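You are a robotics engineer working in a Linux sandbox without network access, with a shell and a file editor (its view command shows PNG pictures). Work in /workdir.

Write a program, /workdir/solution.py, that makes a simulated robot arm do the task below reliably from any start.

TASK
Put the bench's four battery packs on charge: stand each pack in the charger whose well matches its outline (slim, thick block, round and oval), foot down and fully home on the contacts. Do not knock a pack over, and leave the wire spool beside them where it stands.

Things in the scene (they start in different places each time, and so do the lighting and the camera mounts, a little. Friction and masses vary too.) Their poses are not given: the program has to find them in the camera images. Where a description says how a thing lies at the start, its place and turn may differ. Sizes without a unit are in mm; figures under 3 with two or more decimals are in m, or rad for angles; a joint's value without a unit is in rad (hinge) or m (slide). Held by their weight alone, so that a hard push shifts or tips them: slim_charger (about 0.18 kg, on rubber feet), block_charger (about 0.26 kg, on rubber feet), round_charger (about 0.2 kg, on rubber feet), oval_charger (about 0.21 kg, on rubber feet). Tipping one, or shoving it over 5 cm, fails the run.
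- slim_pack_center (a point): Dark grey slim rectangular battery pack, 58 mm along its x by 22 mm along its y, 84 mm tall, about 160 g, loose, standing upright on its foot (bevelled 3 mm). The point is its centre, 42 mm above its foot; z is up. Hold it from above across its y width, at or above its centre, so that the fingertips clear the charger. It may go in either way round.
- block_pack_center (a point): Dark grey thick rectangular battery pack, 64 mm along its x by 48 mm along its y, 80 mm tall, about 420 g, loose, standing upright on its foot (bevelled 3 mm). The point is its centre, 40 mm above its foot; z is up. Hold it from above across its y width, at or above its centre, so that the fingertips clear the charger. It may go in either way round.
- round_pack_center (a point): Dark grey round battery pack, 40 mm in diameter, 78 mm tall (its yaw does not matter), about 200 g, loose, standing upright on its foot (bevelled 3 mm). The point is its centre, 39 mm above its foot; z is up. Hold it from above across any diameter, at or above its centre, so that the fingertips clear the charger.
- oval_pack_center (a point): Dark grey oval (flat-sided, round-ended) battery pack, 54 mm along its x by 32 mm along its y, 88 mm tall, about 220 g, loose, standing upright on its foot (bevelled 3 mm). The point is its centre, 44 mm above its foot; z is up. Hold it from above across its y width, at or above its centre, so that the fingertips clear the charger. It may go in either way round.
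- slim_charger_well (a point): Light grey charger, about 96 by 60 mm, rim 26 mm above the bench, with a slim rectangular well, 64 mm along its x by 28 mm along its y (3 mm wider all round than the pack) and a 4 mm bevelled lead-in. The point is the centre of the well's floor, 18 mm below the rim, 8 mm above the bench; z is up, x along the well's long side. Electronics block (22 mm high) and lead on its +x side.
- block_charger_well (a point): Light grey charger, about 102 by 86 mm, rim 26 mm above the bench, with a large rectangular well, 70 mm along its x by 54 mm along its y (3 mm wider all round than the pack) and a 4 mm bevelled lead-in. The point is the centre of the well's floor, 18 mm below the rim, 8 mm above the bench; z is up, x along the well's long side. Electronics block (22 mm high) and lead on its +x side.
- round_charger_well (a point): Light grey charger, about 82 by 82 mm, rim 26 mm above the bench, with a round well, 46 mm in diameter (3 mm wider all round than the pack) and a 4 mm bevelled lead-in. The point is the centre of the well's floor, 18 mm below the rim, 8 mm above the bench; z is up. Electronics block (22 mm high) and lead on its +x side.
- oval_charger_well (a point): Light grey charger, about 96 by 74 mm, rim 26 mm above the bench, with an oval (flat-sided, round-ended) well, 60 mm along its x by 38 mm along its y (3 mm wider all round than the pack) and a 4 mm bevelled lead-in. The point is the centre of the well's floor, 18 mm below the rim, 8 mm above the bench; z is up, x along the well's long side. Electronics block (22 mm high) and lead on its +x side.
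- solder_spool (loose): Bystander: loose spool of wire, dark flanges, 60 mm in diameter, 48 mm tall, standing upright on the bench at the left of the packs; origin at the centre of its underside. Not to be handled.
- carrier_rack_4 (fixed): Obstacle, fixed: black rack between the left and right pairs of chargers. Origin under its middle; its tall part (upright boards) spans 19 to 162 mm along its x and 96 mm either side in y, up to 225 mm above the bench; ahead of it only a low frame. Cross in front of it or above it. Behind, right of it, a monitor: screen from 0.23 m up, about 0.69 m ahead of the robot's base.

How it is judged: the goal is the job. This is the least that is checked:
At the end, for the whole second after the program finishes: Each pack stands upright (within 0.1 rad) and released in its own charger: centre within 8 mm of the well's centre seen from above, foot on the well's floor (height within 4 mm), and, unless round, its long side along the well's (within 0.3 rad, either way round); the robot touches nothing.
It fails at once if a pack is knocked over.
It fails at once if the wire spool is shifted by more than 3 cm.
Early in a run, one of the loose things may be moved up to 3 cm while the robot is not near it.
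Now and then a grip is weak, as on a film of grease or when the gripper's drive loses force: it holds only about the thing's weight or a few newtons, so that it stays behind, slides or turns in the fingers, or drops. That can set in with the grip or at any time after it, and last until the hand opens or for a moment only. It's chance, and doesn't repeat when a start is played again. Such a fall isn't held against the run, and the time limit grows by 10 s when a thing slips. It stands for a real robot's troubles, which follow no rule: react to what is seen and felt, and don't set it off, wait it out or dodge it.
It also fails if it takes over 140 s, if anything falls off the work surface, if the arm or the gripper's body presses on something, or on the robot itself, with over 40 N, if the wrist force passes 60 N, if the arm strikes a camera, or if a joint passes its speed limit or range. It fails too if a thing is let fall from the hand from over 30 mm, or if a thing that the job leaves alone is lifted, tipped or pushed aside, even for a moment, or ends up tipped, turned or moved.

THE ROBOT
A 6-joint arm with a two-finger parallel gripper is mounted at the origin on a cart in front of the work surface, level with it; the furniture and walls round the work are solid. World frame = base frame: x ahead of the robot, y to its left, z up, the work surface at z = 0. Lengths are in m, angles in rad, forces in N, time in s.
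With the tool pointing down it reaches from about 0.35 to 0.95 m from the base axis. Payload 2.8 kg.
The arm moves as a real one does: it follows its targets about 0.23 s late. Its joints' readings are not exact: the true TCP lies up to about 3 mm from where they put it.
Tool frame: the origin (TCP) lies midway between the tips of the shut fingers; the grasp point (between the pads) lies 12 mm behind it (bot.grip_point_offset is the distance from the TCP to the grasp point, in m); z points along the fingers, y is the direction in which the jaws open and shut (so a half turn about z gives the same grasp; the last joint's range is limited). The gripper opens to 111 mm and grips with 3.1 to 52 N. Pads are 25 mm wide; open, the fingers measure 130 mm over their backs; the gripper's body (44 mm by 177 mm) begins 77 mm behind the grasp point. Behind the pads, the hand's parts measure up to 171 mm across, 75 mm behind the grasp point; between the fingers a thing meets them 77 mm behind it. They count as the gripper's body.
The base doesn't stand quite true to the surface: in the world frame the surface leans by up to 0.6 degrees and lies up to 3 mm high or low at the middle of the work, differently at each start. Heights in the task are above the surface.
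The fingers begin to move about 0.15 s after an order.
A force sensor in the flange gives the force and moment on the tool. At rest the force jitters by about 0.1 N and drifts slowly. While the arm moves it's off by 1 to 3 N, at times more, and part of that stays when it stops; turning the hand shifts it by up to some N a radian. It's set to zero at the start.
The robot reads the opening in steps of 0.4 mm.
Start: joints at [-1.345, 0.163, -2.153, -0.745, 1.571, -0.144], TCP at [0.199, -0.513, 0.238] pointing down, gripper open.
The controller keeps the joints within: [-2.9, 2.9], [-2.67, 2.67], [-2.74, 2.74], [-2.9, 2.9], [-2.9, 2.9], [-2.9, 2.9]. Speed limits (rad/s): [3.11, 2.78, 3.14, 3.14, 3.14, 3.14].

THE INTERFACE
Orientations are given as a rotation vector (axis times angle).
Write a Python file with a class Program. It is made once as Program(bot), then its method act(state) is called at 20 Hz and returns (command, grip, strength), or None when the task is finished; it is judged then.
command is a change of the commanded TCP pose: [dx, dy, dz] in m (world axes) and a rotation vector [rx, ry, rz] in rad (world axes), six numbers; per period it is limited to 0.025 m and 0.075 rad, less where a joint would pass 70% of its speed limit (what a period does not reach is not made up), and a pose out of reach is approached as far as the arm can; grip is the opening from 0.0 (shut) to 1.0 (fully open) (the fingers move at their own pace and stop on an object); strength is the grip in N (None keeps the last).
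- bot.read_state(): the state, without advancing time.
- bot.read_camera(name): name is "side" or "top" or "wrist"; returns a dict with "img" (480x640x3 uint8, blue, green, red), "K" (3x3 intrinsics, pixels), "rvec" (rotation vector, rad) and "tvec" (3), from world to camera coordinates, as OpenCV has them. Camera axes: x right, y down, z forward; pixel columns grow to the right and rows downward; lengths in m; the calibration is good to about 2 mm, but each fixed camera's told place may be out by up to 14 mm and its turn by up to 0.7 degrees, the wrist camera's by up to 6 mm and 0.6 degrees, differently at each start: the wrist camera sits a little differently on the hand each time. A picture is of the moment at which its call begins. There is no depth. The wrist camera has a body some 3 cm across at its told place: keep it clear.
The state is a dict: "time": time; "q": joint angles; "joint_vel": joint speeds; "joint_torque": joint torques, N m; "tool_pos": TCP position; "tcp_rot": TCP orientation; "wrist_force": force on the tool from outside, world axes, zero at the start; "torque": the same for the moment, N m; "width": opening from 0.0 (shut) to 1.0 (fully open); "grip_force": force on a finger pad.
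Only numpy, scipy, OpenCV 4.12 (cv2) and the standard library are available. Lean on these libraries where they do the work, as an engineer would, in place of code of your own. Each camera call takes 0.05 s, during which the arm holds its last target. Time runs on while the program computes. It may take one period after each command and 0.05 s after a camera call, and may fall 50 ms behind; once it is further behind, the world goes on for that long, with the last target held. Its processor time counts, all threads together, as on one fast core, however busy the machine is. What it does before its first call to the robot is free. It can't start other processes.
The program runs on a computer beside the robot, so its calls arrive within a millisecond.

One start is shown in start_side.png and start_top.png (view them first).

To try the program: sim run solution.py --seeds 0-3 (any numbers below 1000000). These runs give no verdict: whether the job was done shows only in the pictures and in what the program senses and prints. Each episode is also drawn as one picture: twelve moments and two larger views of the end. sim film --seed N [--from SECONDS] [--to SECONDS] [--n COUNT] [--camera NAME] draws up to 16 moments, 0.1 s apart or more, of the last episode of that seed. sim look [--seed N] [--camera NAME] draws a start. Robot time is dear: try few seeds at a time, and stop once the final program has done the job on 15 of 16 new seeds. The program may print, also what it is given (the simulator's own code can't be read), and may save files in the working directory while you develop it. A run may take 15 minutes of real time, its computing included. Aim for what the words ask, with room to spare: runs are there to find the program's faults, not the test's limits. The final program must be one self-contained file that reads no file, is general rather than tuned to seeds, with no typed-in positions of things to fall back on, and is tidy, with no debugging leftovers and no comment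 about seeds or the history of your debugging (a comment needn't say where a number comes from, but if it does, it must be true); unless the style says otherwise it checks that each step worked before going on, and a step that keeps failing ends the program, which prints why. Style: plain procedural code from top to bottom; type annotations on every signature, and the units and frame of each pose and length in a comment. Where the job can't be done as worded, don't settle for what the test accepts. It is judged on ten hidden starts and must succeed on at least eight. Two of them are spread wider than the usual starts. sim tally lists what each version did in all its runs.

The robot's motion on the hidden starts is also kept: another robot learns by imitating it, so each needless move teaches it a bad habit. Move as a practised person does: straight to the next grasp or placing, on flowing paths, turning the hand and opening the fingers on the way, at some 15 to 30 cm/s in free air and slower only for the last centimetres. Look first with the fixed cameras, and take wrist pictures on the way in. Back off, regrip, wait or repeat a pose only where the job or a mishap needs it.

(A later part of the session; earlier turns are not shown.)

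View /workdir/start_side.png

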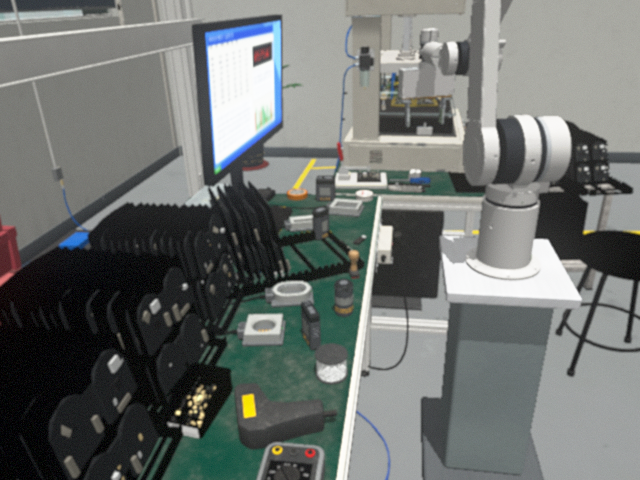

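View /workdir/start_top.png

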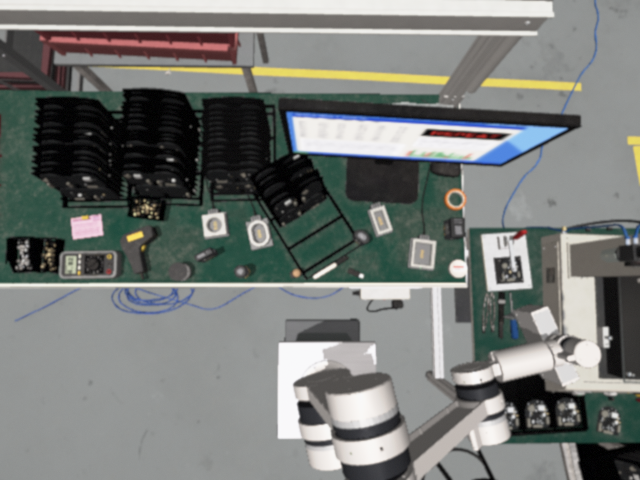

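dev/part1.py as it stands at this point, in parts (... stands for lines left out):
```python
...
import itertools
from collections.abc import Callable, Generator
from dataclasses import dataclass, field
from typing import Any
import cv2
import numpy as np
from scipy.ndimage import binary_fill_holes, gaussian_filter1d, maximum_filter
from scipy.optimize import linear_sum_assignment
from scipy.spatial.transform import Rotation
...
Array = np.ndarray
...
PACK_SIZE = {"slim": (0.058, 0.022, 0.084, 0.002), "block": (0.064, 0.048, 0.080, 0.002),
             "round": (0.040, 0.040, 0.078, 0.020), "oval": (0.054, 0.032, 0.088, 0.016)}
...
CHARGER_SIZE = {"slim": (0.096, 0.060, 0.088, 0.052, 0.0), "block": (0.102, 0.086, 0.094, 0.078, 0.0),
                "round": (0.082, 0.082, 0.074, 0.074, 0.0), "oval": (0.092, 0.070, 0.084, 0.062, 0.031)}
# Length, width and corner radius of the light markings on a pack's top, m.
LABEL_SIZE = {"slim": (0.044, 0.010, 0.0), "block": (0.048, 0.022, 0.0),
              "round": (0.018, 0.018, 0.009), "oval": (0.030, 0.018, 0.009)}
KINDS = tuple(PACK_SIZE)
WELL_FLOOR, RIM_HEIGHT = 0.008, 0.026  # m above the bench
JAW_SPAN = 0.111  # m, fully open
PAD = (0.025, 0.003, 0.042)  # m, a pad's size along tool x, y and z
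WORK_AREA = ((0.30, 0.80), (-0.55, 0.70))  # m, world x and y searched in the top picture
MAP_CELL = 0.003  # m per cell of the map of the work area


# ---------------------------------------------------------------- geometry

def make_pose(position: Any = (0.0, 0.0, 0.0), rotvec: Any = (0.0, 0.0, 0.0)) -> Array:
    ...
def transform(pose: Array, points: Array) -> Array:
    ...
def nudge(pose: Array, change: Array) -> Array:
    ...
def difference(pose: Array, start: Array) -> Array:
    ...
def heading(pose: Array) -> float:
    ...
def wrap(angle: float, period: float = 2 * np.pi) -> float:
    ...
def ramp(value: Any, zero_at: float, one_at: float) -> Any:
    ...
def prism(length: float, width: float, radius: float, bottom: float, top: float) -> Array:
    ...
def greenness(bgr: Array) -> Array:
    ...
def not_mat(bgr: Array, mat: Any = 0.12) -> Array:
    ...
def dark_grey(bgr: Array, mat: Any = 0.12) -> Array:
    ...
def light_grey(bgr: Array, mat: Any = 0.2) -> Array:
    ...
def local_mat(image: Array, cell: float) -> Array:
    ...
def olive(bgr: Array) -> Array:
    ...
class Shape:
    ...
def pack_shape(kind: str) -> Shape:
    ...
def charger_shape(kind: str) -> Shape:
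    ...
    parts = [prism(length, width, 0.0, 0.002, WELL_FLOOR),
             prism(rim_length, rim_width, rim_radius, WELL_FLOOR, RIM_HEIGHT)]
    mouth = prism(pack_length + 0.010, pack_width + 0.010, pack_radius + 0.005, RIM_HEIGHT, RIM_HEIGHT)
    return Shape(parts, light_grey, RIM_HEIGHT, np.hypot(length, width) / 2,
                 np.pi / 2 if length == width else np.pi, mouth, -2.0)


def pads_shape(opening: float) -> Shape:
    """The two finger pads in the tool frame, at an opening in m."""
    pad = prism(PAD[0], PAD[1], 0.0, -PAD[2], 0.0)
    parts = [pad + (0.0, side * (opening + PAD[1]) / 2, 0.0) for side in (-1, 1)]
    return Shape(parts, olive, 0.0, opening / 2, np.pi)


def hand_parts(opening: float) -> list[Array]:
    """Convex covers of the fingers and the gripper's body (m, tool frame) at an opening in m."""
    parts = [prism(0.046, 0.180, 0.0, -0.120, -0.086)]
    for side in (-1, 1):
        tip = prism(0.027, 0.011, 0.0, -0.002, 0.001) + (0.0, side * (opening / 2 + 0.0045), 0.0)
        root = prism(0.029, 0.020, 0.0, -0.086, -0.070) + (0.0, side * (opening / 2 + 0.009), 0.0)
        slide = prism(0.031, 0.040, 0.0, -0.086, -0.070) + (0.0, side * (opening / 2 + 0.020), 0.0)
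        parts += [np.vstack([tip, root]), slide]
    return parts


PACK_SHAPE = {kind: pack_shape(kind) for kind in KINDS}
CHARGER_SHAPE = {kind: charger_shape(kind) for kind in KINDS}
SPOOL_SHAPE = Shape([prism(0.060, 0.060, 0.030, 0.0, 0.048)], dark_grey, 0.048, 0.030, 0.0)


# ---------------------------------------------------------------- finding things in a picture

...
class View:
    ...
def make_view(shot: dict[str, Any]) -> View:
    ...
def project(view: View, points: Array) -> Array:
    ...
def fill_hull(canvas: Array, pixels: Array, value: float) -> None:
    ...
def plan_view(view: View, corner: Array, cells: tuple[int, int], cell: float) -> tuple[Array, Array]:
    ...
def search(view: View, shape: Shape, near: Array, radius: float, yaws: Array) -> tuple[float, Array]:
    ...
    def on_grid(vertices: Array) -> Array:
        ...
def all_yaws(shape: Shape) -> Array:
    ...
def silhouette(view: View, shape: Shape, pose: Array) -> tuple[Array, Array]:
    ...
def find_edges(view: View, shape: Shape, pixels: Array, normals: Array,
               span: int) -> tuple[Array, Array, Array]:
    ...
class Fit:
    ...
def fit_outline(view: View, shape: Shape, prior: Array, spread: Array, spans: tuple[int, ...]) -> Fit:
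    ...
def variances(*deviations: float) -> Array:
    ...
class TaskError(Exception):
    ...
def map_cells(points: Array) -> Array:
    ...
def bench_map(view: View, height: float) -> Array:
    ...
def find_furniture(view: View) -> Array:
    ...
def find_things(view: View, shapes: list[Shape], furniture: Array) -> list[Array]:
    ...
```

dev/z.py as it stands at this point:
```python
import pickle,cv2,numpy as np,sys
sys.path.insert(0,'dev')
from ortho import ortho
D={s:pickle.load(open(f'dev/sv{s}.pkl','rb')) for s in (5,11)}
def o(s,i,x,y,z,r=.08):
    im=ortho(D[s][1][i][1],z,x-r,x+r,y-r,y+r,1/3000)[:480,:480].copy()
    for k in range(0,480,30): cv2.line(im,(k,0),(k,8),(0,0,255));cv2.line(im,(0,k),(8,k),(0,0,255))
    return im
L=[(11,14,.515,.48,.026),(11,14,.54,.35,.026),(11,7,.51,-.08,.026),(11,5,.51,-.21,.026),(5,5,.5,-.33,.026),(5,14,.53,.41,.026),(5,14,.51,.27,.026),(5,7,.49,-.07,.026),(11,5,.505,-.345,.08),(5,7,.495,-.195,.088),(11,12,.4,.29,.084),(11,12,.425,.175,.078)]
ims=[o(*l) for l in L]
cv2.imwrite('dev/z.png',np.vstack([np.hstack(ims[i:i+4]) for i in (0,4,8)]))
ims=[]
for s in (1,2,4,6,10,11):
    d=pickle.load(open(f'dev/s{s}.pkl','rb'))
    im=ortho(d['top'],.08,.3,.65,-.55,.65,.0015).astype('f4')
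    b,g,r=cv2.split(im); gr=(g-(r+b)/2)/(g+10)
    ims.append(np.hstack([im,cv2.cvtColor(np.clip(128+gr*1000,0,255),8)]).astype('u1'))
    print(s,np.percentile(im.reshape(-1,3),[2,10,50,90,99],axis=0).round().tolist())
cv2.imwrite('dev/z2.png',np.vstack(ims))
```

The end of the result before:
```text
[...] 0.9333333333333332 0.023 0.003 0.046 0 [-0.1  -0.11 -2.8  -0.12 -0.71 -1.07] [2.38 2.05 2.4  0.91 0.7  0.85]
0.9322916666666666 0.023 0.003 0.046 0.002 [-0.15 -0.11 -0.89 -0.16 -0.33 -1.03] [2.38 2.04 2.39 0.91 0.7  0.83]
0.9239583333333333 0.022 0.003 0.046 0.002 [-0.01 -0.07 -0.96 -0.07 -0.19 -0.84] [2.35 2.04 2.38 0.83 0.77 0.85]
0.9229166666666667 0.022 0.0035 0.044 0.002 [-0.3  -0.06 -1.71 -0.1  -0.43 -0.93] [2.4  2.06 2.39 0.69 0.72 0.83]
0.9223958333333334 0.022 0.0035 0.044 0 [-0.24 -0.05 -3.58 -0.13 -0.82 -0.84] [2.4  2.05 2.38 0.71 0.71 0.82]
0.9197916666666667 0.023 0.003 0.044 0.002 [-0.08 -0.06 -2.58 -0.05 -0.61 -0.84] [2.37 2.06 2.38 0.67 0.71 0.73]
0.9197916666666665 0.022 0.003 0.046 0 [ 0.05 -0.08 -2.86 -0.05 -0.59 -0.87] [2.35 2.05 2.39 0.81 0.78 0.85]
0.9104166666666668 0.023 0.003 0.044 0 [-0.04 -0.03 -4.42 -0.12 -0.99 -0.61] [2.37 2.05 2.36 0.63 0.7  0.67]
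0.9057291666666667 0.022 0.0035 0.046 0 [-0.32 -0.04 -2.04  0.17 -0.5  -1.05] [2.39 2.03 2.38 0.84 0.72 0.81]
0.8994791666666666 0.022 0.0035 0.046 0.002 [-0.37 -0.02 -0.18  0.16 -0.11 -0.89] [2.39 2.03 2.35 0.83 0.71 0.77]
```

```bash
cd /workdir; python3 - <<'E'
s=open('dev/part1.py').read()
s=s.replace("PAD = (0.025, 0.003, 0.042)  # m, a pad's size along tool x, y and z\n","")
a=s.index('def pads_shape'); b=s.index('PACK_SHAPE =')
s=s[:a]+'''def pads_shape(opening: float) -> Shape:
    """The olive part of the two finger pads in the tool frame, at an opening in m."""
    pad = prism(0.023, 0.003, 0.0, -0.048, -0.002)
    parts = [pad + (0.0, side * (opening / 2 + 0.0015), 0.0) for side in (-1, 1)]
    return Shape(parts, olive, 0.0, opening / 2, np.pi)


def hand_parts(opening: float) -> list[Array]:
    """Convex covers of the fingers and the gripper's body (m, tool frame) at an opening in m."""
    parts = [prism(0.044, 0.180, 0.0, -0.120, -0.089)]
    for side in (-1, 1):
        tip = prism(0.026, 0.009, 0.0, -0.002, 0.001) + (0.0, side * (opening / 2 + 0.004), 0.0)
        root = prism(0.028, 0.014, 0.0, -0.089, -0.070) + (0.0, side * (opening / 2 + 0.007), 0.0)
        slide = prism(0.030, 0.040, 0.0, -0.089, -0.072) + (0.0, side * (opening / 2 + 0.020), 0.0)
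        parts += [np.vstack([tip, root]), slide]
    return parts


'''+s[b:]
s=s.replace('''DEBUG=[]
''','''

# ---------------------------------------------------------------- following things with the wrist camera

@dataclass
class Thing:
    shape: Shape
    pose: Array  # world
    spread: Array | None = None  # 6x6 covariance (m, rad) while the wrist camera has a fix on it


def tool_pose(state: dict[str, Any]) -> Array:
    """Measured pose of the tool, world."""
    return make_pose(state["tool_pos"], state["tcp_rot"])


def calibrate_mount(shot: dict[str, Any], state: dict[str, Any]) -> Array:
    """True pose of the wrist camera in the tool frame, from where it sees the finger pads."""
    view = make_view(shot)
    view.camera = np.linalg.inv(tool_pose(state)) @ view.camera
    pads = pads_shape(state["width"] * JAW_SPAN)
    pads.parts = [part - view.camera[:3, 3] for part in pads.parts]
    told = make_pose(view.camera[:3, 3])
    spread = variances(0.004, 0.004, 0.004, 0.005, 0.005, 0.005)
    fit = fit_outline(view, pads, told, spread, (16, 12, 8, 5, 3, 3))
    if fit.support < 0.5:
        raise TaskError("the wrist camera does not show the finger pads")
    return told @ np.linalg.inv(fit.pose) @ view.camera


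def share_in_sight(view: View, shape: Shape, pose: Array) -> float:
    """Share of a shape's outline that is in the clear part of the picture; pose in the view's frame."""
    pixels = project(view, transform(pose, silhouette(view, shape, pose)[0])).astype(np.float32)
    return float(cv2.remap(view.clear, pixels[None], None, cv2.INTER_NEAREST).mean())


def observe(view: View, thing: Thing) -> bool:
    """Update a standing thing's world pose from a wrist view; tell whether it was seen."""
    if np.linalg.norm(thing.pose[:2, 3] - view.camera[:2, 3]) > 0.25:
        return False
    sight = share_in_sight(view, thing.shape, thing.pose)
    turn = 0.1 if thing.shape.period else 1e-4  # rad
    if thing.spread is not None and sight > 0.3:
        drift = variances(0.001, 0.001, 0.0005, 0.0, 0.0, 0.1 * turn)
        fit = fit_outline(view, thing.shape, thing.pose, thing.spread + drift, (6, 3))
        DEBUG.append(fit)
        if fit.support > 0.5:
            thing.pose, thing.spread = fit.pose, fit.spread
            return True
        if sight > 0.7:
            thing.spread = None
    elif thing.spread is None and sight > 0.6:
        _, pose = search(view, thing.shape, thing.pose[:3, 3], 0.06, all_yaws(thing.shape))
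        score, pose = search(view, thing.shape, pose[:3, 3], 0.01, heading(pose) + np.arange(-2, 3) * turn)
        spread = variances(0.005, 0.005, 0.005, 1e-4, 1e-4, turn)
        fit = fit_outline(view, thing.shape, pose, spread, (8, 5, 3))
        fit.score=score;DEBUG.append(fit)
        if score > 0.55 and fit.support > 0.65 and fit.sight > 0.6:
            thing.pose, thing.spread = fit.pose, fit.spread
            return True
    return False
DEBUG=[]
''')
open('dev/part1.py','w').write(s)
E
cat > dev/t4.py <<'E'
import sys,pickle,time;sys.path.insert(0,'dev')
from part1 import *
np.set_printoptions(precision=1,suppress=True,linewidth=200)
tiles=[]
for s in (5,11):
    top,pics,log=pickle.load(open(f'dev/sv{s}.pkl','rb'))
    v=make_view(top['top']);F=find_furniture(v)
    sh=list(PACK_SHAPE.values())+[SPOOL_SHAPE]; P=find_things(v,sh,F); sc=list(CHARGER_SHAPE.values()); C=find_things(v,sc,F)
    M=calibrate_mount(pics[0][1],pics[0][0])
    for k,(a,p) in enumerate(zip(sh[:4]+sc,P[:4]+C)):
        th=Thing(a,p); print(s,KINDS[k%4],k>3,p[:3,3]*1000,np.degrees(heading(p)));n=0
        for i,(st,c) in enumerate(pics):
            v=make_view(c);T=tool_pose(st);v.camera=T@M
            for q in hand_parts(st['width']*JAW_SPAN): fill_hull(v.clear,project(v,transform(T,q)),0)
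            DEBUG.clear();t=time.process_time();ok=observe(v,th);t=time.process_time()-t
            if DEBUG:
                f=DEBUG[-1];g=fit_outline(v,a,f.pose,variances(.01,.01,.02,1e-4,1e-4,.1),(4,3))
                print('   ',i,ok,f.pose[:3,3]*1000,'%.1f sup %.2f sight %.2f sc %.2f %dms'%(np.degrees(heading(f.pose)),f.support,f.sight,getattr(f,'score',0),t*1000),'single',g.pose[:3,3]*1000,'v %.1f'%abs(st['joint_vel']).max())
                n+=1
                if n==3:
                    im=cv2.resize(v.image,None,fx=3,fy=3,interpolation=cv2.INTER_CUBIC);U=project(v,transform(f.pose,silhouette(v,a,f.pose)[0]))*3+1
                    for u in U: cv2.circle(im,tuple(u.round().astype(int).tolist()),1,(0,0,255),-1)
                    tiles.append(cv2.getRectSubPix(im,(450,450),tuple(U.mean(0))))
tiles=(tiles+[tiles[0]*0]*16)[:16]
cv2.imwrite('dev/z.png',np.vstack([np.hstack(tiles[i:i+4]) for i in range(0,16,4)]))
E
OMP_NUM_THREADS=1 python3 dev/t4.py
```

View /workdir/dev/z.png

```text
5 slim False [ 405.  -241.2    0. ] -15.000000000000021
    3 True [ 409.5 -243.2    0.4] -11.5 sup 0.76 sight 0.72 sc 0.64 36ms single [ 408.9 -241.8   -4.2] v 0.0
    4 True [ 409.5 -243.1   -0.4] -10.5 sup 0.86 sight 0.71 sc 0.00 3ms single [ 408.6 -241.9   -3.9] v 0.4
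    5 True [ 409.6 -243.1   -1.9] -9.2 sup 0.84 sight 1.00 sc 0.00 3ms single [ 407.7 -243.3   -6.5] v 0.0
    6 True [ 409.7 -243.4   -2.6] -8.8 sup 0.83 sight 0.80 sc 0.00 3ms single [ 407.  -244.2   -7.4] v 0.4
    7 True [ 409.  -243.7   -2.5] -8.7 sup 0.79 sight 0.88 sc 0.00 3ms single [ 407.2 -246.1   -5.8] v 0.0
    8 True [ 408.8 -244.    -2.7] -8.6 sup 0.86 sight 1.00 sc 0.00 3ms single [ 407.5 -246.2   -5.5] v 0.4
5 block False [468.   91.8   0. ] 44.99999999999995
    7 True [468.8  94.   -1.6] 37.4 sup 0.92 sight 0.91 sc 0.89 39ms single [468.6  95.   -2.7] v 0.0
    8 True [468.7  94.   -2. ] 37.6 sup 0.90 sight 1.00 sc 0.00 3ms single [468.3  95.1  -3.7] v 0.4
    9 True [468.8  92.7  -1.3] 37.8 sup 0.78 sight 1.00 sc 0.00 3ms single [467.2  93.   -8. ] v 0.0
    10 True [468.1  92.5  -1.3] 37.8 sup 0.62 sight 1.00 sc 0.00 3ms single [466.8  92.4 -10.6] v 0.5
    11 True [468.2  92.3  -1.4] 37.9 sup 0.81 sight 1.00 sc 0.00 3ms single [467.8  91.2  -6.3] v 0.5
    12 True [467.9  91.5  -1.1] 37.8 sup 0.96 sight 1.00 sc 0.00 5ms single [467.6  89.9  -3.2] v 0.0
    13 True [467.7  91.1  -1.1] 37.8 sup 0.88 sight 1.00 sc 0.00 5ms single [467.3  89.4  -3. ] v 0.6
5 round False [375.2 257.2   0. ] 0.0
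    9 True [372.2 260.8  -1.4] -0.0 sup 0.82 sight 1.00 sc 1.02 21ms single [370.9 263.   -4.3] v 0.0
    10 True [372.  260.6  -1.7] -0.0 sup 0.75 sight 1.00 sc 0.00 5ms single [370.6 262.4  -4.7] v 0.5
    11 True [372.  259.9  -1. ] -0.0 sup 0.68 sight 1.00 sc 0.00 6ms single [369.4 261.4  -6.2] v 0.5
    12 False [372.1 259.9  -1. ] -0.0 sup 0.34 sight 0.59 sc 0.00 5ms single [365.  260.5  -1.7] v 0.0
    13 True [371.9 259.9  -1. ] -0.0 sup 0.54 sight 0.60 sc 0.00 3ms single [367.8 259.2  -7.1] v 0.6
    14 True [372.  259.7  -0.8] -0.0 sup 0.58 sight 0.30 sc 0.00 4ms single [371.3 259.2   1.2] v 0.0
    20 True [372.4 259.2  -0. ] -0.0 sup 0.65 sight 1.00 sc 0.00 5ms single [372.  255.6  -5. ] v 1.2
    21 False [372.8 259.5   0. ] -0.0 sup 0.49 sight 1.00 sc 0.00 5ms single [373.5 258.3  -2. ] v 0.0
5 oval False [ 501.2 -214.2    0. ] 14.99999999999997
    3 True [ 508.3 -215.9   -0.1] 20.3 sup 0.76 sight 1.00 sc 0.94 50ms single [ 508.4 -213.9   -4.1] v 0.0
    4 True [ 508.1 -215.7   -0.6] 19.5 sup 0.71 sight 1.00 sc 0.00 5ms single [ 508.1 -213.8   -4.6] v 0.4
    5 True [ 507.9 -215.1   -1.6] 18.3 sup 0.54 sight 1.00 sc 0.00 5ms single [ 506.8 -213.3  -10.8] v 0.0
    6 True [ 507.6 -215.4   -1.6] 18.2 sup 0.57 sight 1.00 sc 0.00 5ms single [ 506.4 -216.   -10. ] v 0.4
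    7 True [ 507.2 -215.7   -1.1] 17.8 sup 0.82 sight 1.00 sc 0.00 5ms single [ 507.1 -217.    -3.8] v 0.0
    8 True [ 507.1 -215.9   -1.1] 17.6 sup 0.85 sight 1.00 sc 0.00 5ms single [ 507.  -217.    -3.3] v 0.4
5 slim True [522.2 256.8   0. ] -15.000000000000021
    9 True [520.8 262.7  -2.5] -9.4 sup 0.73 sight 1.00 sc 1.01 84ms single [520.8 267.8  -9.9] v 0.0
    10 True [521.  263.4  -4. ] -9.5 sup 0.87 sight 1.00 sc 0.00 9ms single [521.  266.4  -9.8] v 0.5
    11 True [520.8 261.6  -3. ] -9.4 sup 0.88 sight 1.00 sc 0.00 9ms single [521.1 262.4  -7.8] v 0.5
    12 True [520.9 260.4  -2.3] -9.4 sup 0.65 sight 1.00 sc 0.00 9ms single [521.4 259.6  -9.7] v 0.0
    13 True [520.9 259.8  -2.5] -9.3 sup 0.85 sight 1.00 sc 0.00 8ms single [520.7 259.5  -5.2] v 0.6
    14 True [519.6 258.4  -1.4] -9.2 sup 0.85 sight 1.00 sc 0.00 10ms single [519.  257.6  -3.1] v 0.0
    15 True [519.2 257.6  -1.5] -9.2 sup 0.88 sight 1.00 sc 0.00 9ms single [519.  256.1  -4.3] v 0.8
    16 False [519.3 257.4  -1.1] -9.2 sup 0.14 sight 0.51 sc 0.00 9ms single [518.9 253.3  -1.2] v 0.0
    19 False [519.2 257.4  -1.4] -9.1 sup 0.00 sight 0.34 sc 0.00 9ms single [521.1 256.2   2.2] v 1.2
    20 True [519.1 257.   -1.5] -9.2 sup 0.73 sight 0.51 sc 0.00 8ms single [523.1 255.7  -2.2] v 1.2
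    21 True [519.8 257.8  -1.1] -9.1 sup 0.54 sight 0.70 sc 0.00 6ms single [523.4 257.5  -1.3] v 0.0
5 block True [534.3 404.    0. ] 14.99999999999997
    11 True [550.9 397.9  -3.1] 14.8 sup 0.88 sight 1.00 sc 1.08 56ms single [551.2 399.   -4.8] v 0.5
    12 True [550.7 396.5  -2.4] 14.8 sup 0.87 sight 1.00 sc 0.00 5ms single [550.7 396.4  -2.6] v 0.0
    13 True [550.4 395.8  -2.1] 14.8 sup 0.90 sight 1.00 sc 0.00 6ms single [550.2 395.5  -1.4] v 0.6
    14 True [550.  394.5  -1.3] 14.9 sup 0.88 sight 1.00 sc 0.00 7ms single [549.5 394.    0.3] v 0.0
    15 True [549.9 393.6  -1.2] 14.8 sup 0.86 sight 1.00 sc 0.00 7ms single [550.1 393.4  -2.3] v 0.8
    16 True [549.8 391.4   0.2] 14.9 sup 0.82 sight 1.00 sc 0.00 5ms single [550.2 390.   -1.1] v 0.0
    17 True [550.1 390.5   0.2] 14.8 sup 0.88 sight 0.90 sc 0.00 8ms single [550.6 389.7  -1.1] v 1.1
    18 True [550.7 390.1   0.2] 14.9 sup 0.89 sight 0.85 sc 0.00 7ms single [551.  390.2   0.6] v 1.2
    19 True [551.7 390.6   0.3] 14.9 sup 0.88 sight 0.80 sc 0.00 7ms single [552.1 391.    1.1] v 1.2
    20 True [552.5 391.7   0.6] 14.9 sup 0.99 sight 0.80 sc 0.00 7ms single [552.9 392.2   1.6] v 1.2
    21 True [553.2 392.5   0.7] 14.9 sup 0.98 sight 0.68 sc 0.00 6ms single [554.4 392.8  -0.6] v 0.0
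5 round True [498.3 -88.    0. ] -15.000000000000009
    5 True [502.3 -83.4  -5.3] -19.4 sup 0.82 sight 1.00 sc 1.45 42ms single [501.9 -81.3  -8.5] v 0.0
    6 True [502.1 -83.3  -6.1] -19.3 sup 0.82 sight 1.00 sc 0.00 7ms single [501.9 -82.7  -7.7] v 0.4
    7 True [502.3 -84.5  -5.3] -19.4 sup 0.54 sight 1.00 sc 0.00 7ms single [501.7 -86.1  -7.8] v 0.0
    8 True [502.2 -86.3  -5. ] -19.5 sup 0.82 sight 1.00 sc 0.00 7ms single [502.1 -87.2  -7.2] v 0.4
    9 True [501.9 -87.8  -4.1] -19.5 sup 0.77 sight 1.00 sc 0.00 6ms single [501.9 -89.4  -6.1] v 0.0
    10 True [501.8 -88.4  -4.1] -19.5 sup 0.76 sight 1.00 sc 0.00 5ms single [501.7 -90.7  -7.8] v 0.5
5 oval True [ 504.2 -360.7    0. ] -2.5444437451708134e-14
    2 True [ 509.4 -362.8    1.5] -2.5 sup 0.86 sight 1.00 sc 1.09 46ms single [ 509.1 -363.2    2.6] v 0.4
    3 True [ 509.8 -362.2    1. ] -2.5 sup 0.88 sight 1.00 sc 0.00 5ms single [ 509.8 -362.     4. ] v 0.0
    4 True [ 510.  -361.9    1.2] -2.6 sup 0.85 sight 1.00 sc 0.00 5ms single [ 510.  -361.2    4.9] v 0.4
    5 True [ 510.1 -361.3    1.3] -2.6 sup 0.88 sight 1.00 sc 0.00 8ms single [ 510.2 -360.3    3.5] v 0.0
    6 True [ 510.1 -360.8    1.5] -2.6 sup 0.88 sight 1.00 sc 0.00 6ms single [ 510.2 -360.     2.9] v 0.4
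11 slim False [396. 293.   0.] -30.000000000000018
    10 True [417.6 274.2  -0.4] -34.8 sup 0.70 sight 1.00 sc 0.98 42ms single [415.4 278.9  -7.2] v 0.5
    11 True [417.1 275.9  -2. ] -34.0 sup 0.84 sight 1.00 sc 0.00 3ms single [415.4 278.   -6.6] v 0.5
    12 True [417.  275.5  -2.2] -33.5 sup 0.80 sight 1.00 sc 0.00 6ms single [416.  276.2  -6.4] v 0.0
    13 True [416.9 276.5  -3.1] -33.3 sup 0.65 sight 0.93 sc 0.00 4ms single [414.9 277.3  -9.8] v 0.6
    14 True [416.9 276.3  -2.8] -33.3 sup 0.69 sight 0.60 sc 0.00 3ms single [413.  272.3 -11. ] v 0.0
    15 True [417.2 276.1  -2.7] -33.3 sup 0.69 sight 0.49 sc 0.00 3ms single [415.6 273.4  -7.1] v 0.8
    18 False [417.1 275.9  -2.7] -33.3 sup 0.03 sight 0.36 sc 0.00 3ms single [420.7 274.1   2.3] v 1.2
    19 False [417.5 276.1  -2.5] -33.2 sup 0.41 sight 0.34 sc 0.00 8ms single [420.4 274.9   1.4] v 1.2
    20 True [418.4 276.7  -2.3] -33.6 sup 0.60 sight 0.62 sc 0.00 6ms single [420.2 273.9  -5.8] v 1.2
    21 True [418.4 277.3  -2.4] -33.6 sup 0.95 sight 1.00 sc 0.00 6ms single [419.5 275.7  -7.9] v 0.0
11 block False [ 497.8 -357.2    0. ] -75.0
    2 True [ 516.8 -355.3   -2. ] -77.1 sup 0.74 sight 1.00 sc 0.84 53ms single [ 519.7 -353.    -7. ] v 0.4
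    3 True [ 516.2 -357.2   -0.3] -78.0 sup 0.90 sight 1.00 sc 0.00 4ms single [ 516.2 -357.7   -0.3] v 0.0
    4 True [ 516.7 -356.2   -0.8] -78.2 sup 0.79 sight 1.00 sc 0.00 6ms single [ 517.  -355.5   -1.9] v 0.4
    5 True [ 516.7 -357.4    0.6] -78.6 sup 0.72 sight 1.00 sc 0.00 3ms single [ 516.7 -360.2   -3.3] v 0.0
    6 True [ 516.8 -357.     0.2] -78.8 sup 0.69 sight 1.00 sc 0.00 3ms single [ 516.6 -359.9   -4.5] v 0.4
11 round False [423. 158.   0.] 0.0
    8 False [440.1 157.1  -1.2] -0.0 sup 0.65 sight 1.00 sc 0.97 18ms single [440.2 157.   -1.2] v 0.4
    9 True [440.  157.8  -0.9] -0.0 sup 0.80 sight 1.00 sc 1.00 16ms single [439.7 158.3  -2.2] v 0.0
    10 True [439.6 159.1  -2. ] -0.0 sup 0.79 sight 1.00 sc 0.00 4ms single [439.4 160.   -2.7] v 0.5
    11 True [439.1 160.1  -3.3] -0.0 sup 0.69 sight 1.00 sc 0.00 4ms single [440.1 161.    0.5] v 0.5
    12 True [439.6 159.4  -1.9] -0.0 sup 0.62 sight 1.00 sc 0.00 4ms single [439.7 158.8   0.1] v 0.0
    13 True [439.6 159.5  -2. ] -0.0 sup 0.59 sight 1.00 sc 0.00 3ms single [440.1 161.   -0.6] v 0.6
    14 True [439.3 159.4  -1.6] -0.0 sup 0.54 sight 1.00 sc 0.00 3ms single [437.4 155.4  -5.4] v 0.0
    15 False [439.5 159.4  -1.7] -0.0 sup 0.50 sight 1.00 sc 0.00 3ms single [438.6 154.1  -7.5] v 0.8
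    21 False [440.4 161.8  -2.5] -0.0 sup 0.61 sight 1.00 sc 0.93 15ms single [441.4 158.4  -6.8] v 0.0
11 oval False [ 369.  -211.2    0. ] 14.99999999999997
    5 True [ 384.7 -210.6    0.2] 4.2 sup 0.86 sight 0.70 sc 0.81 48ms single [ 384.5 -210.5   -0.5] v 0.0
    6 True [ 384.5 -209.8   -0.4] 6.2 sup 0.68 sight 0.85 sc 0.00 4ms single [ 383.2 -209.5   -3.9] v 0.4
    7 True [ 384.8 -210.3    1.3] 5.8 sup 1.00 sight 0.54 sc 0.00 3ms single [ 383.3 -212.    -1.4] v 0.0
    8 True [ 384.3 -210.2    0.8] 6.1 sup 0.71 sight 0.90 sc 0.00 4ms single [ 381.8 -213.2   -4.7] v 0.4
11 slim True [513.2 -91.    0. ] -2.5444437451708134e-14
    4 False [529.6 -92.   -1.6] -4.0 sup 0.45 sight 1.00 sc 1.25 51ms single [530.1 -81.5 -14.1] v 0.4
    5 False [530.1 -90.1  -4.4] -2.4 sup 0.61 sight 1.00 sc 1.26 56ms single [529.7 -85.7 -11.3] v 0.0
    6 True [530.6 -88.2  -2.6] -3.2 sup 0.67 sight 1.00 sc 1.19 46ms single [530.4 -86.9  -5.3] v 0.4
    7 False [531.  -89.4  -1.2] -3.1 sup 0.49 sight 1.00 sc 0.00 7ms single [529.9 -90.7 -11.8] v 0.0
    8 True [530.6 -90.3  -6.3] -2.5 sup 0.79 sight 1.00 sc 1.06 49ms single [530.5 -90.7  -9.9] v 0.4
    9 True [530.5 -91.7  -1.6] -2.3 sup 0.65 sight 1.00 sc 0.00 5ms single [530.8 -94.1  -5.1] v 0.0
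    10 True [530.5 -91.5  -1.8] -2.6 sup 0.70 sight 1.00 sc 0.00 5ms single [530.6 -91.8  -2.5] v 0.5
11 block True [ 507.2 -223.     0. ] -15.000000000000021
    3 True [ 523.1 -219.7   -5.5] -8.0 sup 0.86 sight 1.00 sc 1.07 57ms single [ 523.5 -216.9  -11.4] v 0.0
    4 True [ 523.2 -217.7   -6.9] -7.7 sup 0.84 sight 1.00 sc 0.00 5ms single [ 523.  -216.3   -9.3] v 0.4
    5 True [ 522.8 -220.2   -5.1] -8.0 sup 0.90 sight 1.00 sc 0.00 5ms single [ 522.6 -220.5   -6. ] v 0.0
    6 True [ 522.8 -219.6   -5.1] -8.1 sup 0.89 sight 1.00 sc 0.00 5ms single [ 522.9 -219.5   -4.5] v 0.4
    7 True [ 523.2 -222.3   -3.1] -8.1 sup 0.89 sight 1.00 sc 0.00 6ms single [ 523.6 -223.7   -3.9] v 0.0
    8 True [ 523.3 -222.5   -2.8] -8.1 sup 0.89 sight 1.00 sc 0.00 6ms single [ 523.4 -222.2   -2.1] v 0.4
11 round True [531.2 343.8   0. ] 14.999999999999982
    11 True [548.1 348.4  -3.1] 13.7 sup 0.83 sight 1.00 sc 1.07 33ms single [548.4 350.6  -7.5] v 0.5
    12 True [548.2 346.5  -2. ] 13.6 sup 0.71 sight 1.00 sc 0.00 6ms single [548.7 347.1  -7.7] v 0.0
    13 True [548.3 347.2  -3.2] 13.5 sup 0.84 sight 1.00 sc 0.00 7ms single [548.7 348.   -6.3] v 0.6
    14 True [549.  347.3  -3.7] 13.5 sup 0.54 sight 1.00 sc 0.00 6ms single [549.4 345.8 -13.9] v 0.0
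    15 True [549.7 347.   -3.9] 13.3 sup 0.73 sight 1.00 sc 0.00 5ms single [550.3 346.4  -6.6] v 0.8
    16 True [550.2 345.9  -2.2] 13.4 sup 0.54 sight 1.00 sc 0.00 5ms single [550.9 341.9  -6.9] v 0.0
    17 True [550.6 345.1  -2.2] 13.3 sup 0.70 sight 1.00 sc 0.00 5ms single [552.5 342.4  -6.5] v 1.1
    18 True [551.2 344.8  -2.3] 13.4 sup 0.81 sight 0.67 sc 0.00 6ms single [551.9 344.2  -3.4] v 1.2
    19 True [551.7 345.5  -2.4] 13.4 sup 0.97 sight 0.75 sc 0.00 8ms single [552.8 345.   -4.7] v 1.2
    20 True [552.  346.8  -2.3] 13.4 sup 0.94 sight 0.77 sc 0.00 6ms single [552.8 347.   -3.7] v 1.2
    21 True [551.6 347.8  -2.3] 13.3 sup 0.87 sight 0.92 sc 0.00 5ms single [552.1 347.9  -3.8] v 0.0
11 oval True [507.4 479.    0. ] -2.5444437451708134e-14
    12 True [525.7 479.6   1.1] -4.8 sup 0.83 sight 1.00 sc 1.24 48ms single [525.7 479.2   1.7] v 0.0
    13 True [526.1 480.7   1.2] -4.8 sup 0.85 sight 1.00 sc 0.00 7ms single [526.3 480.8   1.5] v 0.6
    14 True [526.1 480.8   1.8] -4.7 sup 0.84 sight 1.00 sc 0.00 5ms single [526.2 479.8   4.2] v 0.0
    15 True [525.8 482.1   1.5] -4.6 sup 0.51 sight 1.00 sc 0.00 5ms single [525.5 481.3   8.1] v 0.8
    16 True [526.  482.2   1.7] -4.7 sup 0.59 sight 1.00 sc 0.00 6ms single [526.3 483.1   7.3] v 0.0
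    17 True [525.9 482.7   2. ] -4.7 sup 0.60 sight 1.00 sc 0.00 7ms single [525.6 483.8   8.5] v 1.1
    18 True [525.7 483.2   2.3] -4.8 sup 0.82 sight 1.00 sc 0.00 5ms single [525.1 483.7   7.6] v 1.2
    19 True [525.8 483.7   2.7] -4.9 sup 0.79 sight 1.00 sc 0.00 5ms single [524.7 483.3   7.4] v 1.2
    20 True [525.7 483.8   2.9] -4.9 sup 0.83 sight 1.00 sc 0.00 6ms single [523.5 482.7   9.4] v 1.2
    21 True [526.  483.8   3.3] -5.0 sup 0.88 sight 1.00 sc 0.00 6ms single [524.5 482.3   8.4] v 0.0
```

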